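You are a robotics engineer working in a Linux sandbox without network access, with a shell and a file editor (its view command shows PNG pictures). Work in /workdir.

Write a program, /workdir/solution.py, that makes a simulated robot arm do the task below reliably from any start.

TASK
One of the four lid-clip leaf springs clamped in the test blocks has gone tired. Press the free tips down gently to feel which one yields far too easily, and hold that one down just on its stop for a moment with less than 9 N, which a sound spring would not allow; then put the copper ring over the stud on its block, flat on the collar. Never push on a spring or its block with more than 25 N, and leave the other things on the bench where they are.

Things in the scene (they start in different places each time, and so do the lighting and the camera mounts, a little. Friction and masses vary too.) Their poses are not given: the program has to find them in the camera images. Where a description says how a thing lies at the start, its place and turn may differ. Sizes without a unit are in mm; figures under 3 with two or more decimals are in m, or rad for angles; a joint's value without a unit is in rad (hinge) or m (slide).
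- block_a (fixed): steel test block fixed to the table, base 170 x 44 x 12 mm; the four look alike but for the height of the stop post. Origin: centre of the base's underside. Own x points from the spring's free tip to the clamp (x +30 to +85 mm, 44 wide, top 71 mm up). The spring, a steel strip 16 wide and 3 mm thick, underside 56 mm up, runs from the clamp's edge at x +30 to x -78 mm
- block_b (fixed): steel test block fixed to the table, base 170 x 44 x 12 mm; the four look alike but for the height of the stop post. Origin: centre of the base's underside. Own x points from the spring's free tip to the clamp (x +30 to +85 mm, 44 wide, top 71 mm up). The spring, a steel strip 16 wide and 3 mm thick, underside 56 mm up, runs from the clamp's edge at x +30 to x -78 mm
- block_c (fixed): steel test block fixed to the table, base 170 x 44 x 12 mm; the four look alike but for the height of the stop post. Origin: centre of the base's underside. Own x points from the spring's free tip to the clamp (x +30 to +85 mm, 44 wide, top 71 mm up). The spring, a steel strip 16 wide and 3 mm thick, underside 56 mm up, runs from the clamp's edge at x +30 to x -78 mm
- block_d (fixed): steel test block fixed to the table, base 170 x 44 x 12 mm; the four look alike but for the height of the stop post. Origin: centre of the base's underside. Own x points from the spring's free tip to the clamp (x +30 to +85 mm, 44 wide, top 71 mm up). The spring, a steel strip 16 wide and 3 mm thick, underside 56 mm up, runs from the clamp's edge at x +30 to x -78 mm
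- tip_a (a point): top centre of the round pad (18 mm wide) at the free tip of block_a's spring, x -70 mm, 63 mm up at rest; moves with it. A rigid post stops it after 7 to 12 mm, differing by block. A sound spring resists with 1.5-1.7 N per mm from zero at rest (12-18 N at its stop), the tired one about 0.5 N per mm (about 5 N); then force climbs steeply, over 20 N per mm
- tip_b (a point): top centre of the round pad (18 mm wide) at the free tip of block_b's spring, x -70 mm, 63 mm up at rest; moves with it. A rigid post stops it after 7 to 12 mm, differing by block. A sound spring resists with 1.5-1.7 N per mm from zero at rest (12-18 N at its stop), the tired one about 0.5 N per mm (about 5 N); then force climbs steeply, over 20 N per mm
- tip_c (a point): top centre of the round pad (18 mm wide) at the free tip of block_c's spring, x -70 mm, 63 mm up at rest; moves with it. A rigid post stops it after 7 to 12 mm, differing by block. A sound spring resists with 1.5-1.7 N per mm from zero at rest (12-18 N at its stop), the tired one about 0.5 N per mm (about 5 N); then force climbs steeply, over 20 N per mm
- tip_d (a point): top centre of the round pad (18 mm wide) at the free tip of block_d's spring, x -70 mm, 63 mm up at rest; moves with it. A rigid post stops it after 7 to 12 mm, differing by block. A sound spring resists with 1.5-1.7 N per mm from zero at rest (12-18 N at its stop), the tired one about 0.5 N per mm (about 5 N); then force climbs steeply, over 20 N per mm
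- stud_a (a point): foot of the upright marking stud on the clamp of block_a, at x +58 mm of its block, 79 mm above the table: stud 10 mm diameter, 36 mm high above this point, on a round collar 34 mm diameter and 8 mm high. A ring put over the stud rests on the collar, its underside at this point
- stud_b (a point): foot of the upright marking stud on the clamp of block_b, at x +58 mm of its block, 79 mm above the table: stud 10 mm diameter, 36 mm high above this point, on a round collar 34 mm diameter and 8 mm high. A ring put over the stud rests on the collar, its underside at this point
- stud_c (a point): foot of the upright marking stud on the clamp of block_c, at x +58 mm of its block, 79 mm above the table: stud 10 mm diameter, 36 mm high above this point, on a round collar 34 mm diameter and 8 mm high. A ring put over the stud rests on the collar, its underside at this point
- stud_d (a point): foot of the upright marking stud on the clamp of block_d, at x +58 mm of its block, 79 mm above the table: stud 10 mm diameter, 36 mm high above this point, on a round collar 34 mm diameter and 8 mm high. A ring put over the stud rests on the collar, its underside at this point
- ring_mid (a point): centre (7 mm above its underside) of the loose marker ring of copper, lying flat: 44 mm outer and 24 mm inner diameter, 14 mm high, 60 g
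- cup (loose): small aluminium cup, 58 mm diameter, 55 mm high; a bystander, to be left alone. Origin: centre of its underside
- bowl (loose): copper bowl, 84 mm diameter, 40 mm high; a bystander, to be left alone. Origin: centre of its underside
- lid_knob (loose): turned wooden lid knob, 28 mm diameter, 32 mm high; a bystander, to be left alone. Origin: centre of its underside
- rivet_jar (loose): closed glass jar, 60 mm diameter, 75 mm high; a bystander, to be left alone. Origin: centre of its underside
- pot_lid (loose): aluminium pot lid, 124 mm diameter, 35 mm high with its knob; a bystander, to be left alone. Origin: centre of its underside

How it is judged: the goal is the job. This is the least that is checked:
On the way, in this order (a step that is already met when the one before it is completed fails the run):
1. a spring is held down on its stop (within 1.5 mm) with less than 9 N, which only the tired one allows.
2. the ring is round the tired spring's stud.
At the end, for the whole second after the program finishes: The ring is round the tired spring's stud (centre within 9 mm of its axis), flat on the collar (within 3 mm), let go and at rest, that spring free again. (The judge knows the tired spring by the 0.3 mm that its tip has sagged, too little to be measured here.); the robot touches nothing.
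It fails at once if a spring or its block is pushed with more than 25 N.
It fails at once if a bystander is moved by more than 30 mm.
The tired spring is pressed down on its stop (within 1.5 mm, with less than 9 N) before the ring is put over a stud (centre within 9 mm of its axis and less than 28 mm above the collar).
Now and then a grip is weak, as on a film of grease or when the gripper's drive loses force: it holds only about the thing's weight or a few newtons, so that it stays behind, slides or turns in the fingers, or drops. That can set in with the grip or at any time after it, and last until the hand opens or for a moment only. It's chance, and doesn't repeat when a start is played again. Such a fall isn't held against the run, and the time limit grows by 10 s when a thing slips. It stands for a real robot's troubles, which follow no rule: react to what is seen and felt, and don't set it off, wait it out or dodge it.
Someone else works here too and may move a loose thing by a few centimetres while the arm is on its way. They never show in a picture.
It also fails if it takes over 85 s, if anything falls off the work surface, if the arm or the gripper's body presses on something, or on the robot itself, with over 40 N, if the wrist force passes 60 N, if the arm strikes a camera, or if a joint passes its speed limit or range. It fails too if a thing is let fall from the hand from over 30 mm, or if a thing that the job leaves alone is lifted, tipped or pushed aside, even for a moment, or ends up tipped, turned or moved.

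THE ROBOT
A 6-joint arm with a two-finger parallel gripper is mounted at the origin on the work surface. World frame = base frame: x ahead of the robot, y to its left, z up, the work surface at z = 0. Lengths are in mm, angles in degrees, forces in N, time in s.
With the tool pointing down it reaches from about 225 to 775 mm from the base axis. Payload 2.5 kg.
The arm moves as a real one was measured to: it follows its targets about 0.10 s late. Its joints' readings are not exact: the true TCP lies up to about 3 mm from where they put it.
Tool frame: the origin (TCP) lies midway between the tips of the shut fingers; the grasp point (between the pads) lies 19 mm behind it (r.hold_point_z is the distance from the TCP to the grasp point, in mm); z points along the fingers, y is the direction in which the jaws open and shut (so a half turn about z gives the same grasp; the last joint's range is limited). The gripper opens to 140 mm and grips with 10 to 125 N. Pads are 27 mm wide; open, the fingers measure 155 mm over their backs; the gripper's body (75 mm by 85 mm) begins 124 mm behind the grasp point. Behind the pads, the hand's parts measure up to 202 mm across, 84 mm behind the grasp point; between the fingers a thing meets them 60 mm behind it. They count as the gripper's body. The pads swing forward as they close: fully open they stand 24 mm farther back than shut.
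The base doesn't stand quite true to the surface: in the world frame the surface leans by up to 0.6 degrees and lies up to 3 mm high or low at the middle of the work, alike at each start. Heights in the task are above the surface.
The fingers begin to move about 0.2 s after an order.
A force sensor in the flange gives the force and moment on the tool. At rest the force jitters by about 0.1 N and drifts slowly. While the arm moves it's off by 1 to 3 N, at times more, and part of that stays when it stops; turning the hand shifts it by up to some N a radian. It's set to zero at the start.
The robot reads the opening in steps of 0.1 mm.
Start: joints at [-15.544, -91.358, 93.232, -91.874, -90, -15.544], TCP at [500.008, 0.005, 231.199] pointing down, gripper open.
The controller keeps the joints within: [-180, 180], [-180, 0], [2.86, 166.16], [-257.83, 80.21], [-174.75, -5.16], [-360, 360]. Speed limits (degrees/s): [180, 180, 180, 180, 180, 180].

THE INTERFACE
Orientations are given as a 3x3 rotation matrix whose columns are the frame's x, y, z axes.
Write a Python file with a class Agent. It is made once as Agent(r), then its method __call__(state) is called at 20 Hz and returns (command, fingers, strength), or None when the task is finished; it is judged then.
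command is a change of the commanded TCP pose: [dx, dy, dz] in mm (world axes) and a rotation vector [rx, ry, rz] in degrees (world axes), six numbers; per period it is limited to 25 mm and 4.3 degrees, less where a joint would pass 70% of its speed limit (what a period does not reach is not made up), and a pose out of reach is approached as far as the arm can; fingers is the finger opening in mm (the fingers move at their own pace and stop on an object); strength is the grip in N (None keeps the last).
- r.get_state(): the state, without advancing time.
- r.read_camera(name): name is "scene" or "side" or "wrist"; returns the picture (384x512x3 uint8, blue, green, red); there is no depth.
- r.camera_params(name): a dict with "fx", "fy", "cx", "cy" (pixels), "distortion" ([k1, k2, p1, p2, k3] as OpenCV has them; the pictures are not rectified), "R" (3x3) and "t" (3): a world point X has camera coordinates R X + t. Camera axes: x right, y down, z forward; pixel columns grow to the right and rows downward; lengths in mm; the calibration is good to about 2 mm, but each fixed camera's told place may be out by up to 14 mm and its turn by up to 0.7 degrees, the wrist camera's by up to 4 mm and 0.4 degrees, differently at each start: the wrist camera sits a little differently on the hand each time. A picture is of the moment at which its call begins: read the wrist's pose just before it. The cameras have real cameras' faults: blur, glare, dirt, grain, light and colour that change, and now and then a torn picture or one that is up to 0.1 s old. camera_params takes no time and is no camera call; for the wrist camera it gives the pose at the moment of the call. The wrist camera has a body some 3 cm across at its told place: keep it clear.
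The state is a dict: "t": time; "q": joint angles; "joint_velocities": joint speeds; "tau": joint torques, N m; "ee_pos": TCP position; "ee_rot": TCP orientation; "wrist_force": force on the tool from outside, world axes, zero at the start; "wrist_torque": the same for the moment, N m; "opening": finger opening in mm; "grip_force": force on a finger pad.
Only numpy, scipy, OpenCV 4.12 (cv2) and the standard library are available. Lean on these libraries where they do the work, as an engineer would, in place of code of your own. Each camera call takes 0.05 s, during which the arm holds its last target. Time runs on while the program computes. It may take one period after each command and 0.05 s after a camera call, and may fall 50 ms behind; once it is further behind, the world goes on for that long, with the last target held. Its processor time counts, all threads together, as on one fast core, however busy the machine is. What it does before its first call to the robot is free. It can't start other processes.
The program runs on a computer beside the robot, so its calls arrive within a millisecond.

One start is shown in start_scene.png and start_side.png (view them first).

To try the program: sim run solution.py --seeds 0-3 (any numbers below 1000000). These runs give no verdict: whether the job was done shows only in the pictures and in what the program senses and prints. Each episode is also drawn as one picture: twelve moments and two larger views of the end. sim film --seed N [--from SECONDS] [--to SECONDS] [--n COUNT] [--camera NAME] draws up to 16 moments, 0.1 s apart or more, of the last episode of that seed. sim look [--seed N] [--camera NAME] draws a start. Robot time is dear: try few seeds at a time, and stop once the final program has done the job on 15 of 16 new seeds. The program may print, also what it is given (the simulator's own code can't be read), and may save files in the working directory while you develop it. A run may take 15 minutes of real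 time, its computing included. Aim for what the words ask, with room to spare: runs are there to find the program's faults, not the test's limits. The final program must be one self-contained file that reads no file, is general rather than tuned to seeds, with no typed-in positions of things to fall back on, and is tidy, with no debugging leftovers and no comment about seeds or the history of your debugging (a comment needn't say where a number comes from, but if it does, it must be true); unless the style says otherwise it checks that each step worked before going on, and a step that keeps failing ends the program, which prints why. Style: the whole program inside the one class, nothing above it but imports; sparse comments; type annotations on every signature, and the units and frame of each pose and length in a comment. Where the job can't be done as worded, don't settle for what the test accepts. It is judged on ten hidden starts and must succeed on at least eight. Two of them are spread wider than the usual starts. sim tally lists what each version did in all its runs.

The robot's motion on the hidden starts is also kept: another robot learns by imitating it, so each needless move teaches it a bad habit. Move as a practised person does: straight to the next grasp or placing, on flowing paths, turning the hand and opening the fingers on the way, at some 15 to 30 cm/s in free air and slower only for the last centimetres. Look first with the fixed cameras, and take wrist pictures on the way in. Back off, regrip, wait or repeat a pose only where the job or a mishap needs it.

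View /workdir/start_scene.png

View /workdir/start_side.png

```bash
cd /workdir; ls -la; sim --help; sim run --help; sim look --help; sim film --help; nproc; python3 -V
```

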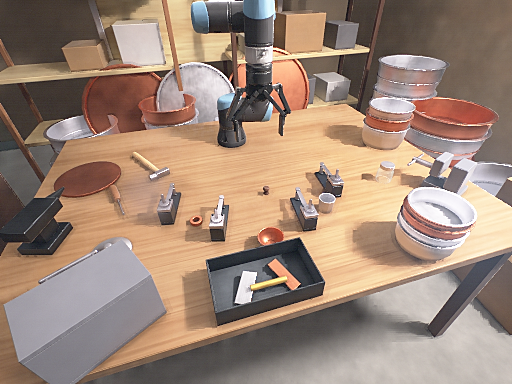

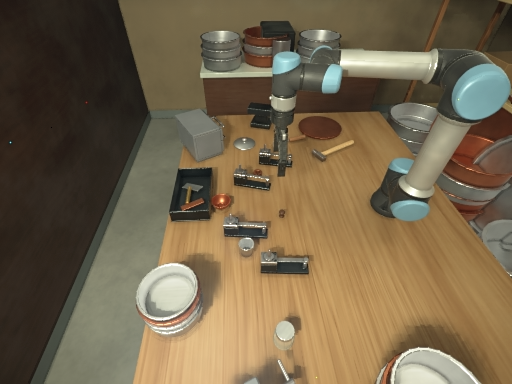

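```text
total 572
drwxr-xr-x  3 agent agent   4096 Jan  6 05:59 .
drwxr-xr-x 23 root  root    4096 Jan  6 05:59 ..
drwxr-xr-x  2 agent agent   4096 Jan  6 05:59 pics
-rw-r--r--  1 agent agent 329665 Jan  1  1970 start_scene.png
-rw-r--r--  1 agent agent 239094 Jan  1  1970 start_side.png
usage: sim [-h] {run,look,film,tally} ...

positional arguments:
  {run,look,film,tally}

options:
  -h, --help            show this help message and exit
usage: sim run [-h] [--seeds SEEDS] [--film] program

positional arguments:
  program

options:
  -h, --help     show this help message and exit
  --seeds SEEDS
  --film
usage: sim look [-h] [--seed SEED] [--camera CAMERA]

options:
  -h, --help       show this help message and exit
  --seed SEED
  --camera CAMERA
usage: sim film [-h] [--seed SEED] [--from START] [--to STOP] [--n N]
                [--camera CAMERA]

options:
  -h, --help       show this help message and exit
  --seed SEED
  --from START
  --to STOP
  --n N
  --camera CAMERA
4
Python 3.13.15
```

```bash
cd /workdir; mkdir -p dev data; cat > dev/cap.py <<'E'
import numpy as np, cv2, pickle, os, time
class Agent:
    def __init__(s, r):
        s.r=r
        d={}
        d['state']=r.get_state()
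        for n in ('scene','side','wrist'):
            d[n]=(r.read_camera(n), r.camera_params(n))
        k=len([f for f in os.listdir('/workdir/data') if f.startswith('s')])
        pickle.dump(d,open('/workdir/data/s%03d_%d.pkl'%(k,os.getpid()),'wb'))
        if k==0:
            print(d['state'], r.hold_point_z, dir(r))
        for n in ('scene','side','wrist'): print(n,d[n][1])
    def __call__(s, st):
        return None
E
time sim run dev/cap.py --seeds 0-1; ls data pics; sim tally; time sim look --seed 3 --camera wrist
```

```text
seed 0: ran (1.45 s)
  peaks (forces smoothed over 0.04 s; joint_speed as a share of its limit): {'wrist_N': 0.02, 'joint_speed': 0.0}
  printed:
    scene {'fx': 269.36888888888893, 'fy': 269.36888888888893, 'cx': 255.5, 'cy': 191.5, 'distortion': array([ 0.003 , -0.0001,  0.    ,  0.    ,  0.    ]), 'R': array([[ 0.28299073,  0.95911157,  0.00460864],
           [ 0.62613614, -0.18110049, -0.7583905 ],
           [-0.72654648,  0.21750311, -0.65178418]]), 't': array([-138.87792576, -295.52479179, 1406.21482666])}
    side {'fx': 280.0586666666667, 'fy': 280.0586666666667, 'cx': 254.54000000000002, 'cy': 192.07066666666665, 'distortion': array([0., 0., 0., 0., 0.]), 'R': array([[-0.99650135,  0.08160111,  0.01806441],
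           [ 0.04228193,  0.67866037, -0.73323417],
           [-0.07209233, -0.72990504, -0.67973622]]), 't': array([ 573.31844108,   47.29502022, 1204.26756437])}
    wrist {'fx': 349.0133333333333, 'fy': 350.51733333333334, 'cx': 255.5, 'cy': 191.5, 'distortion': array([-0.05181,  0.055  ,  0.     ,  0.     ,  0.     ]), 'R': array([[-6.31547310e-04, -9.99999701e-01,  4.47141509e-04],
           [-9.68874327e-01,  7.22580988e-04,  2.47552047e-01],
           [-2.47552296e-01, -2.76883099e-04, -9.68874493e-01]]), 't': array([-15.38670417, 452.52228058, 585.78300445])}
seed 1: ran (1.45 s)
  peaks (forces smoothed over 0.04 s; joint_speed as a share of its limit): {'wrist_N': 0.02, 'joint_speed': 0.0}
  printed:
    {'t': 0.0, 'q': array([-15.5441158 , -91.35812043,  93.23169242, -91.87378245,
           -90.00021046, -15.5441158 ]), 'joint_velocities': array([-0.01741612,  0.00283554, -0.07406253,  0.0382667 ,  0.02436749,
            0.05097343]), 'tau': array([ 1.75180346e-01, -2.26661159e+01, -2.36904611e+01, -2.63796320e+00,
            1.05382258e-02,  9.22010810e-03]), 'ee_pos': array([5.00008455e+02, 6.58224662e-03, 2.31198861e+02]), 'ee_rot': array([[ 1.00000000e+00, -1.25245104e-11,  2.55450898e-06],
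           [-9.70070034e-13, -1.00000000e+00, -4.52320189e-06],
           [ 2.55450898e-06,  4.52320189e-06, -1.00000000e+00]]), 'wrist_force': array([0., 0., 0.]), 'wrist_torque': array([0.01098882, 0.00732546, 0.00414071]), 'grip_force': 0.0, 'opening': 139.96499999999997} 18.8 ['Unreachable', '__class__', '__delattr__', '__dict__', '__dir__', '__doc__', '__eq__', '__format__', '__ge__', '__getattribute__', '__getstate__', '__gt__', '__hash__', '__init__', '__init_subclass__', '__le__', '__lt__', '__module__', '__ne__', '__new__', '__reduce__', '__reduce_ex__', '__repr__', '__setattr__', '__sizeof__', '__str__', '__subclasshook__', '__weakref__', 'camera_params', 'get_state', 'hold_point_z', 'read_camera']
    scene {'fx': 269.36888888888893, 'fy': 269.36888888888893, 'cx': 255.5, 'cy': 191.5, 'distortion': array([ 0.003 , -0.0001,  0.    ,  0.    ,  0.    ]), 'R': array([[ 0.31420987,  0.94932173,  0.00777201],
           [ 0.59960562, -0.19209919, -0.77689832],
           [-0.73603346,  0.24876926, -0.62957811]]), 't': array([-165.50447152, -295.34875648, 1390.3235694 ])}
    side {'fx': 280.0586666666667, 'fy': 280.0586666666667, 'cx': 254.54000000000002, 'cy': 192.07066666666665, 'distortion': array([0., 0., 0., 0., 0.]), 'R': array([[-0.9928513 ,  0.11813868, -0.01701635],
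           [ 0.09294928,  0.67584224, -0.73116188],
           [-0.07487813, -0.72751668, -0.68199175]]), 't': array([ 569.65857029,   16.60133604, 1226.38403412])}
    wrist {'fx': 349.0133333333333, 'fy': 350.51733333333334, 'cx': 255.5, 'cy': 191.5, 'distortion': array([-0.05181,  0.055  ,  0.     ,  0.     ,  0.     ]), 'R': array([[-6.31547310e-04, -9.99999701e-01,  4.47141509e-04],
           [-9.68874327e-01,  7.22580988e-04,  2.47552047e-01],
           [-2.47552296e-01, -2.76883099e-04, -9.68874493e-01]]), 't': array([-15.38858857, 452.52181031, 585.7840643 ])}
2 run
data:
s000_883.pkl
s001_884.pkl

pics:
version 1, dev/cap.py: 2 runs, on seeds 0-1; peak wrist force 0 N, highest fall 0 mm, largest shift of a thing to be left alone 0 mm
The program as it stands hasn't run.
picture: /workdir/pics/look_1.png

real	0m22.100s
user	0m0.077s
sys	0m0.026s

real	0m7.620s
user	0m0.080s
sys	0m0.029s
```

```bash
cd /workdir; ls -la pics . ; cat > dev/v.py <<'E'
import pickle,glob,cv2,numpy as np
for i,f in enumerate(sorted(glob.glob('data/s*.pkl'))):
    d=pickle.load(open(f,'rb'))
    ims=[cv2.resize(d[n][0],None,fx=2,fy=2,interpolation=cv2.INTER_CUBIC) for n in ('scene','side','wrist')]
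    cv2.imwrite(f'pics/v{i}.png',np.vstack([np.hstack(ims[:2]),np.hstack([ims[2],ims[2]*0])]))
    for n in ('scene','side','wrist'):
        c=d[n][1]; print(n,-c['R'].T@c['t'])
E
python3 dev/v.py
```

View /workdir/pics/v0.png

View /workdir/pics/v1.png

View /workdir/pics/look_1.png

```text
.:
total 580
drwxr-xr-x  5 agent agent   4096 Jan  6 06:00 .
drwxr-xr-x 23 root  root    4096 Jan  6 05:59 ..
drwxr-xr-x  2 agent agent   4096 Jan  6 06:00 data
drwxr-xr-x  2 agent agent   4096 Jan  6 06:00 dev
drwxr-xr-x  2 agent agent   4096 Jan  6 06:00 pics
-rw-r--r--  1 agent agent 329665 Jan  1  1970 start_scene.png
-rw-r--r--  1 agent agent 239094 Jan  1  1970 start_side.png

pics:
total 188
drwxr-xr-x 2 agent agent   4096 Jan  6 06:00 .
drwxr-xr-x 5 agent agent   4096 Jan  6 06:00 ..
-rw-r--r-- 1 agent agent 183658 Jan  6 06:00 look_1.png
scene [1252.42058477 -245.48903095  647.147634  ]
side [655.87251378 813.69624572 858.21556475]
wrist [583.43923605 -15.55337392 455.53541888]
scene [1246.02034516 -226.17635896  693.06541801]
side [656.13132427 800.12028205 842.90594966]
wrist [583.4394305  -15.55149015 455.53427476]
```

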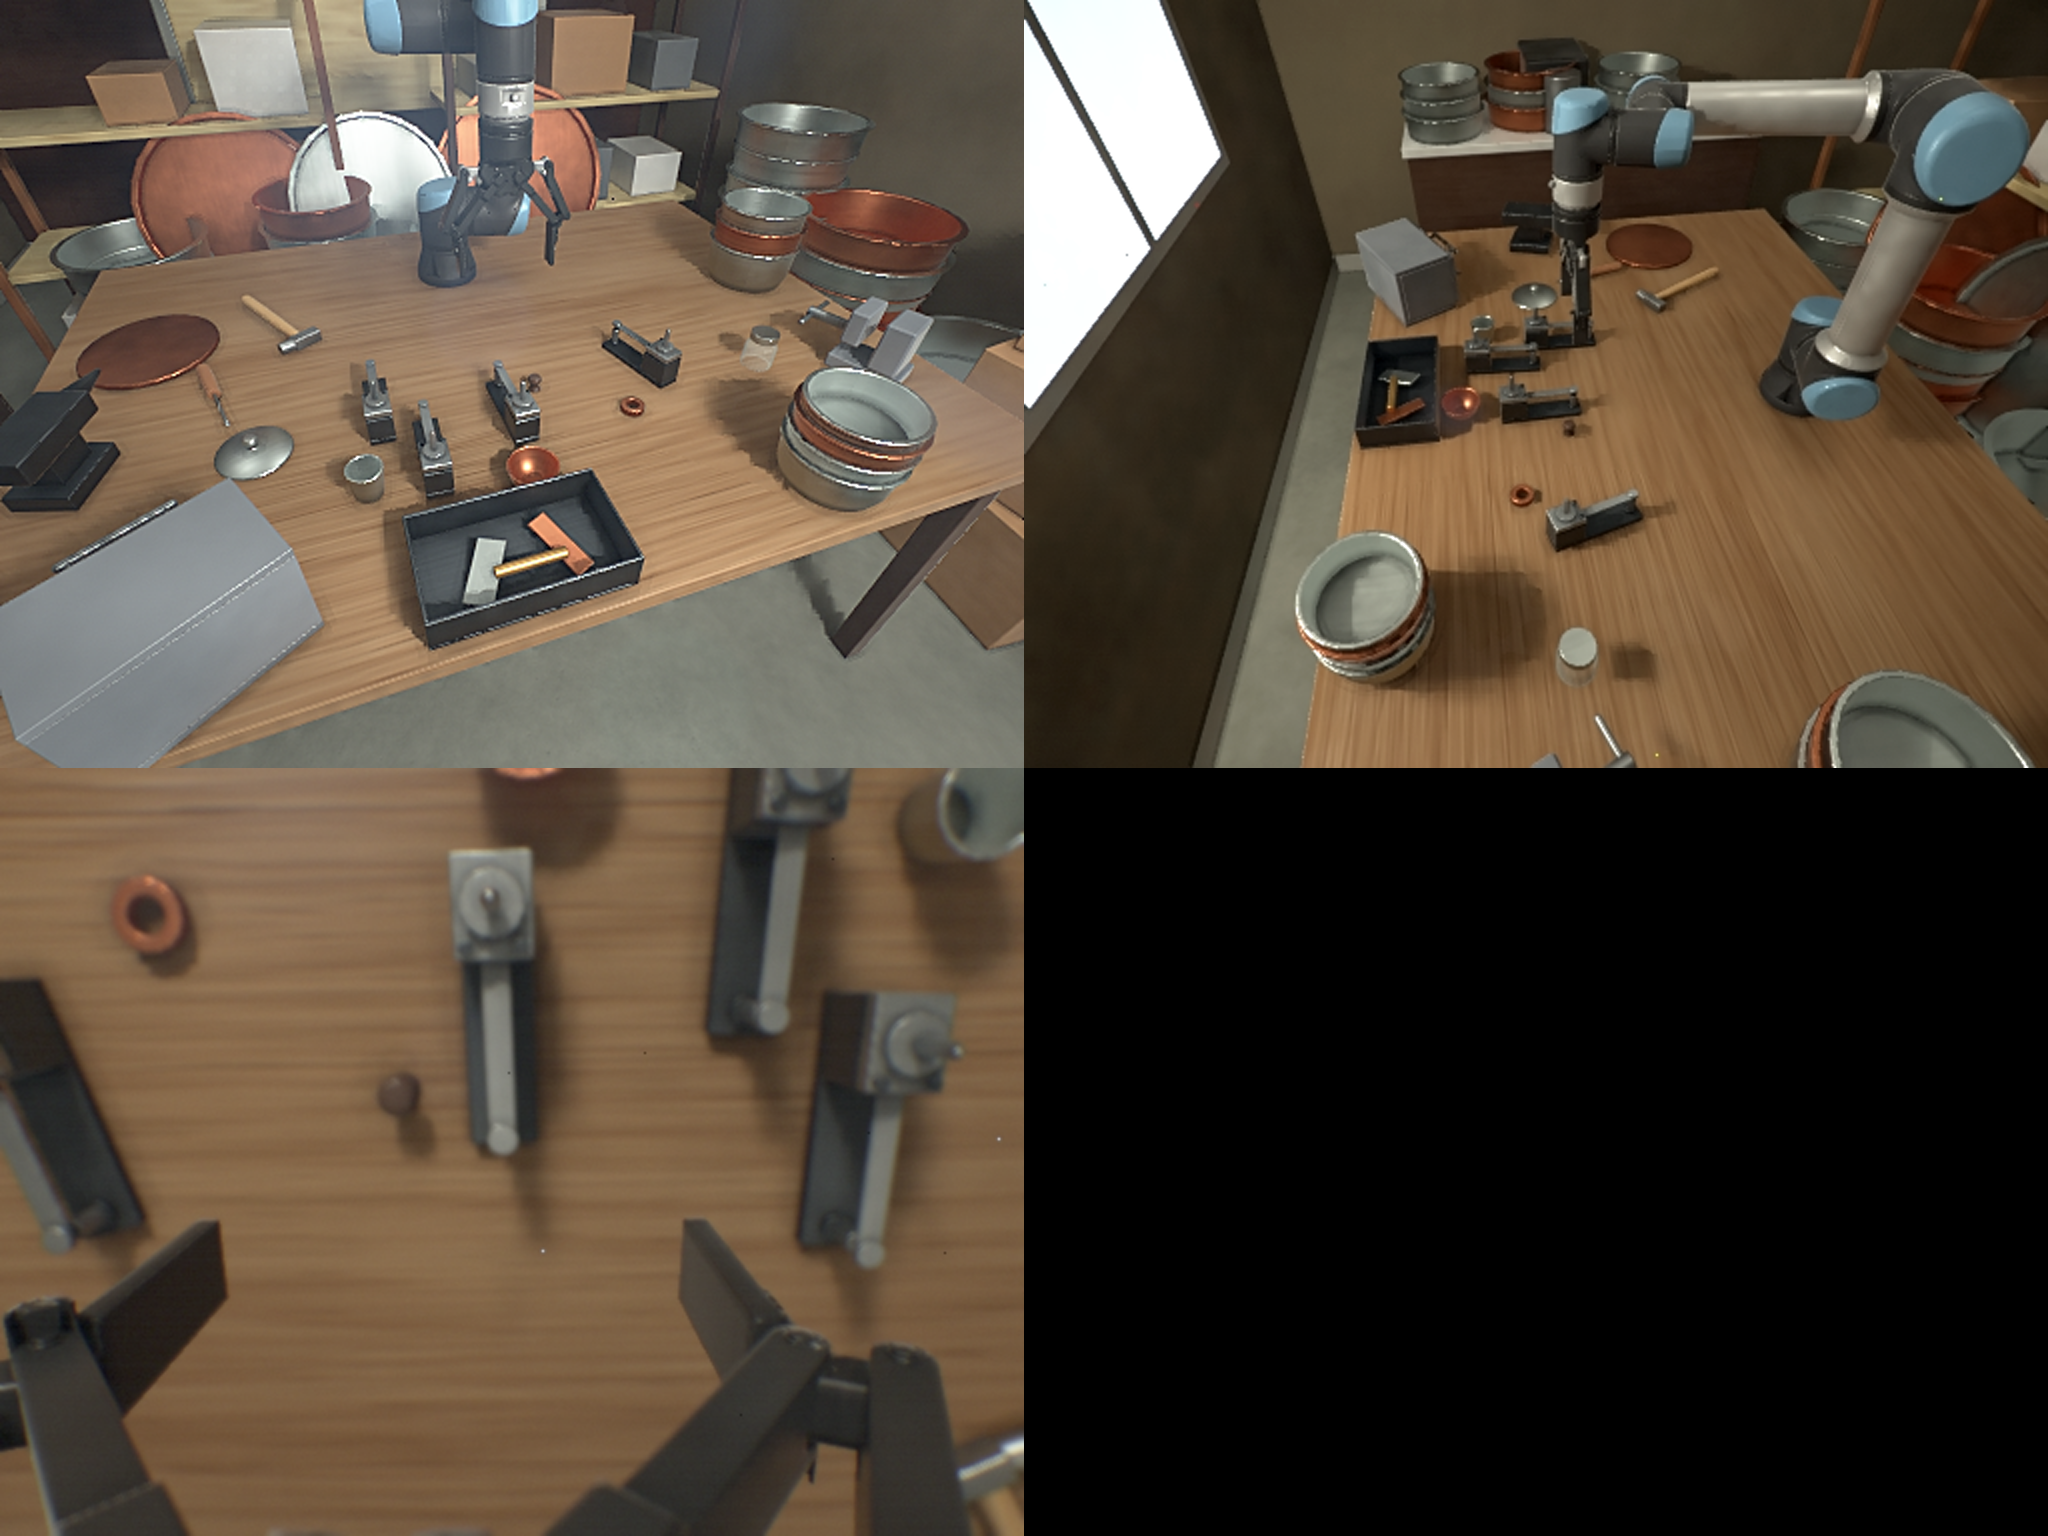

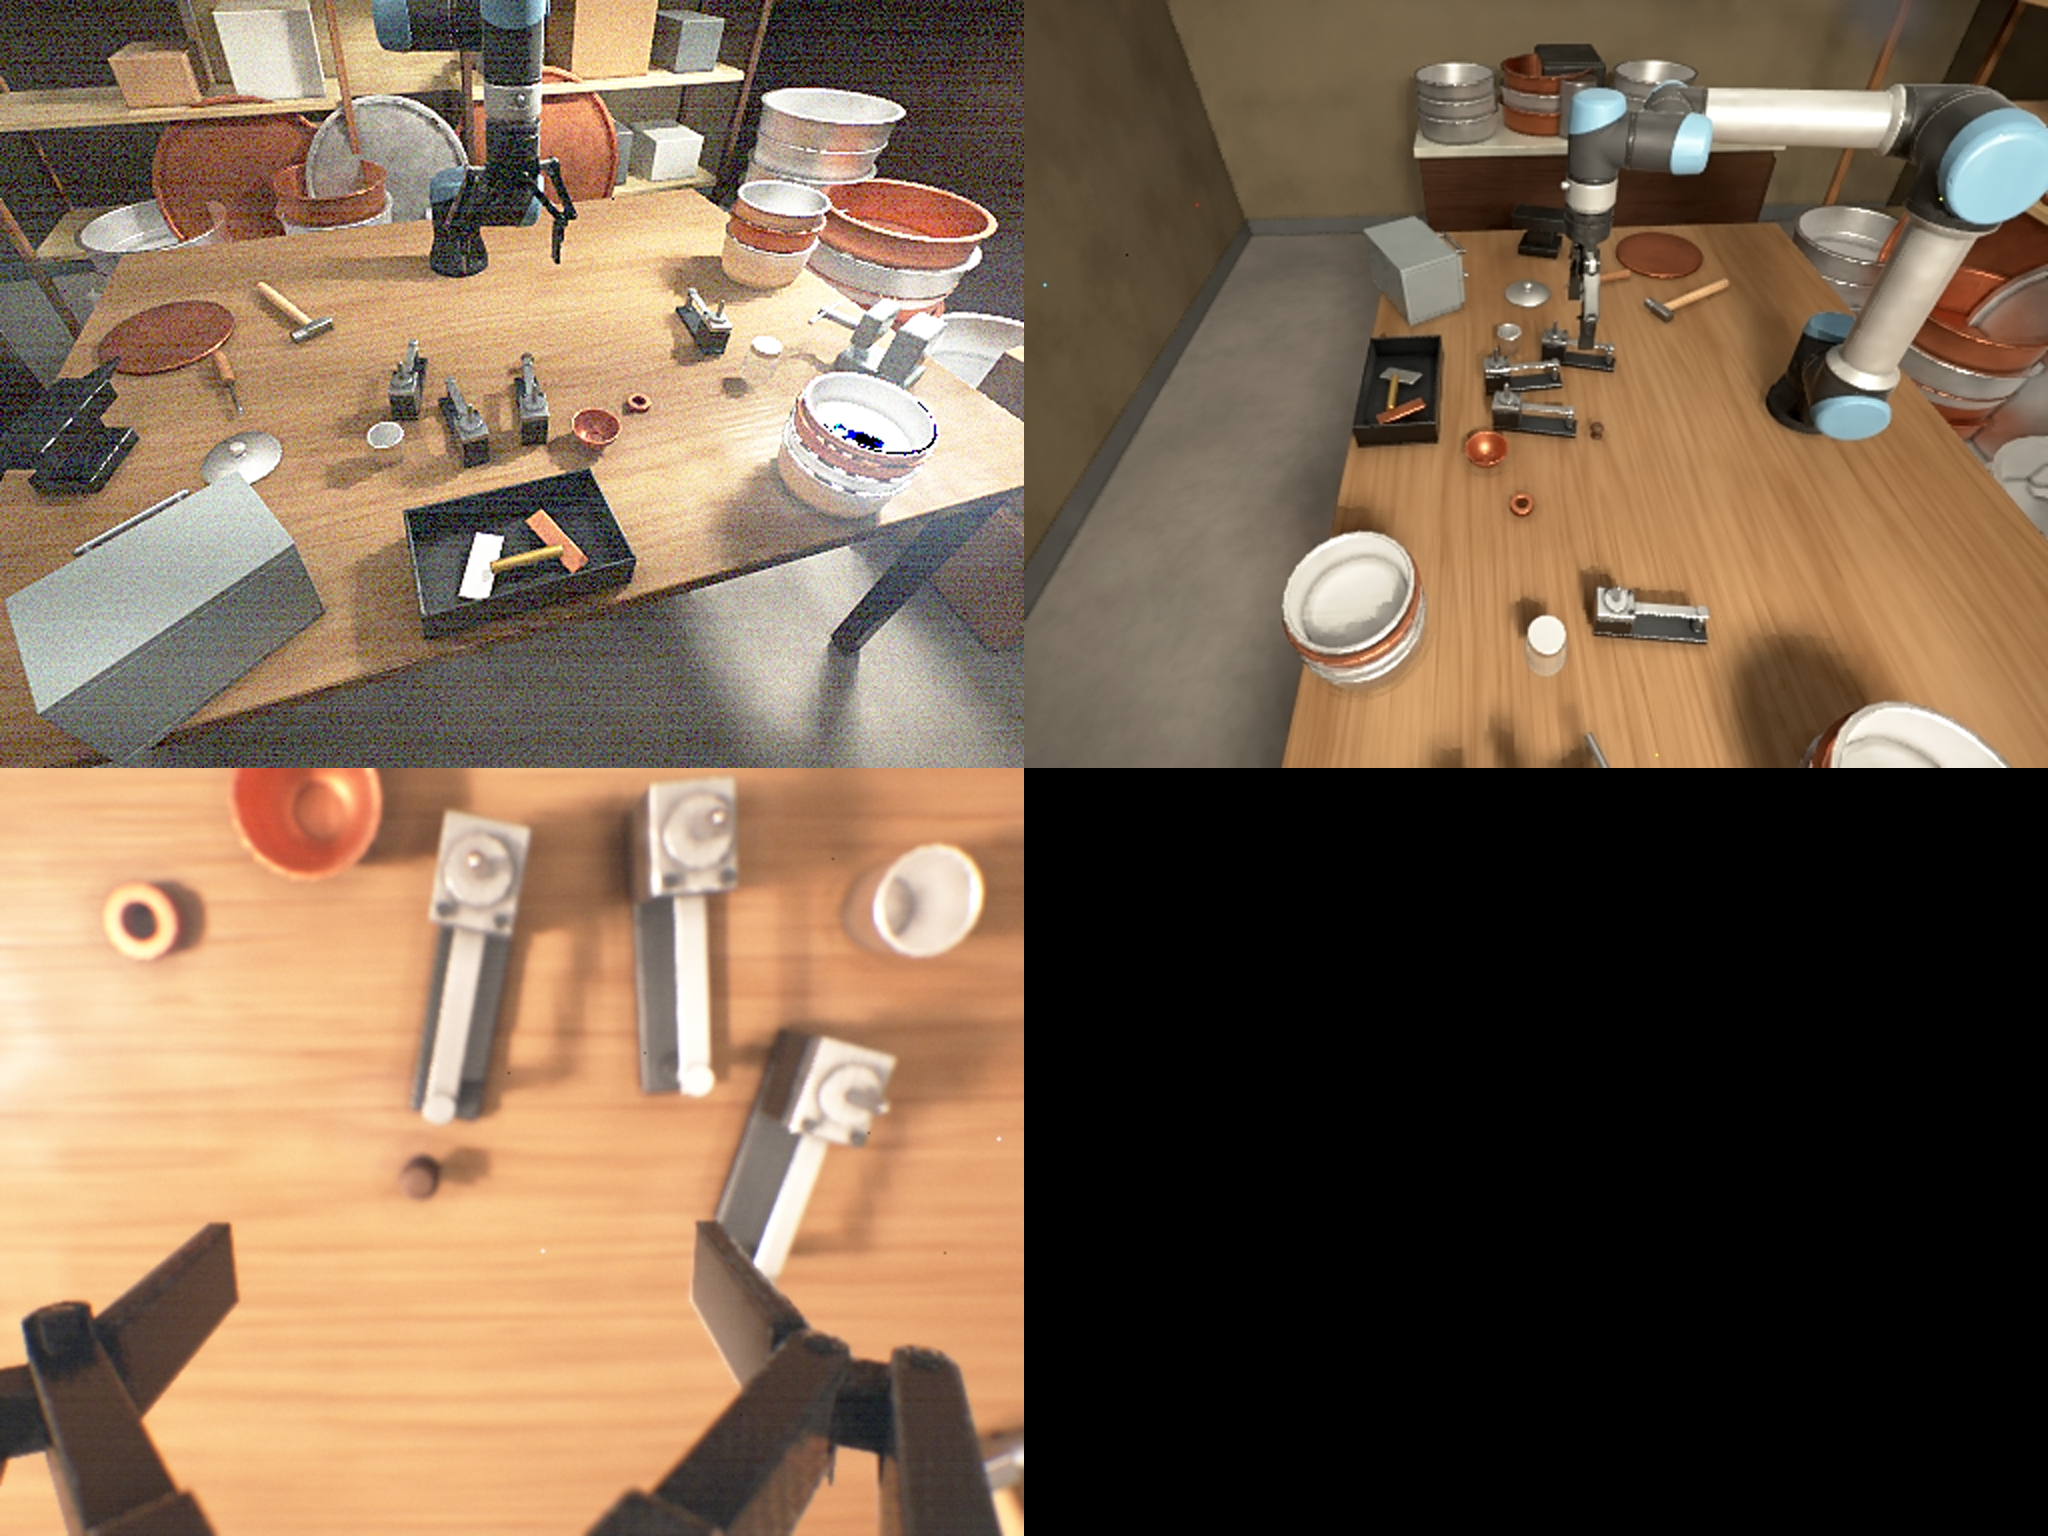

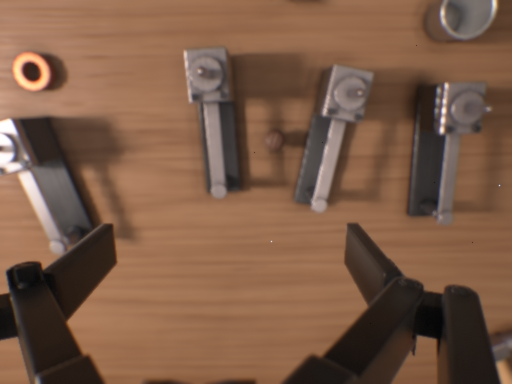

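```bash
cd /workdir; cat > dev/cap.py <<'E'
import numpy as np, cv2, pickle, os, time
class Agent:
    def __init__(s, r):
        d={}
        d['state']=r.get_state()
        for n in ('scene','side','wrist'):
            d[n]=(r.read_camera(n), r.camera_params(n))
        for n in ('scene','side','wrist'):
            d[n+'2']=(r.read_camera(n), r.camera_params(n))
        tag='%d'%(abs(d['scene'][1]['t'][0])*1000)
        pickle.dump(d,open('/workdir/data/s_%s.pkl'%tag,'wb'))
        print(tag)
    def __call__(s, st):
        return None
E
time sim run dev/cap.py --seeds 2-15 | grep -v peaks | tr '\n' ' '; python3 -c "
import numpy,scipy,cv2;print(numpy.__version__,scipy.__version__,cv2.__version__)
import matplotlib"
```

```text
seed 2: ran (1.6 s)   printed:     124942 seed 3: ran (1.6 s)   printed:     127181 seed 4: ran (1.6 s)   printed:     145246 seed 5: ran (1.6 s)   printed:     132120 seed 6: ran (1.6 s)   printed:     155433 seed 7: ran (1.6 s)   printed:     148766 seed 8: ran (1.6 s)   printed:     114282 seed 9: ran (1.6 s)   printed:     155350 seed 10: ran (1.6 s)   printed:     170439 seed 11: ran (1.6 s)   printed:     110308 seed 12: ran (1.6 s)   printed:     111439 seed 13: ran (1.6 s)   printed:     139120 seed 14: ran (1.6 s)   printed:     150856 seed 15: ran (1.6 s)   printed:     169935 14 run 2.3.5 1.16.1 4.12.0

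real	0m48.954s
user	0m0.089s
sys	0m0.025s
Traceback (most recent call last):
  File "<string>", line 3, in <module>
    import matplotlib
ModuleNotFoundError: No module named 'matplotlib'
```

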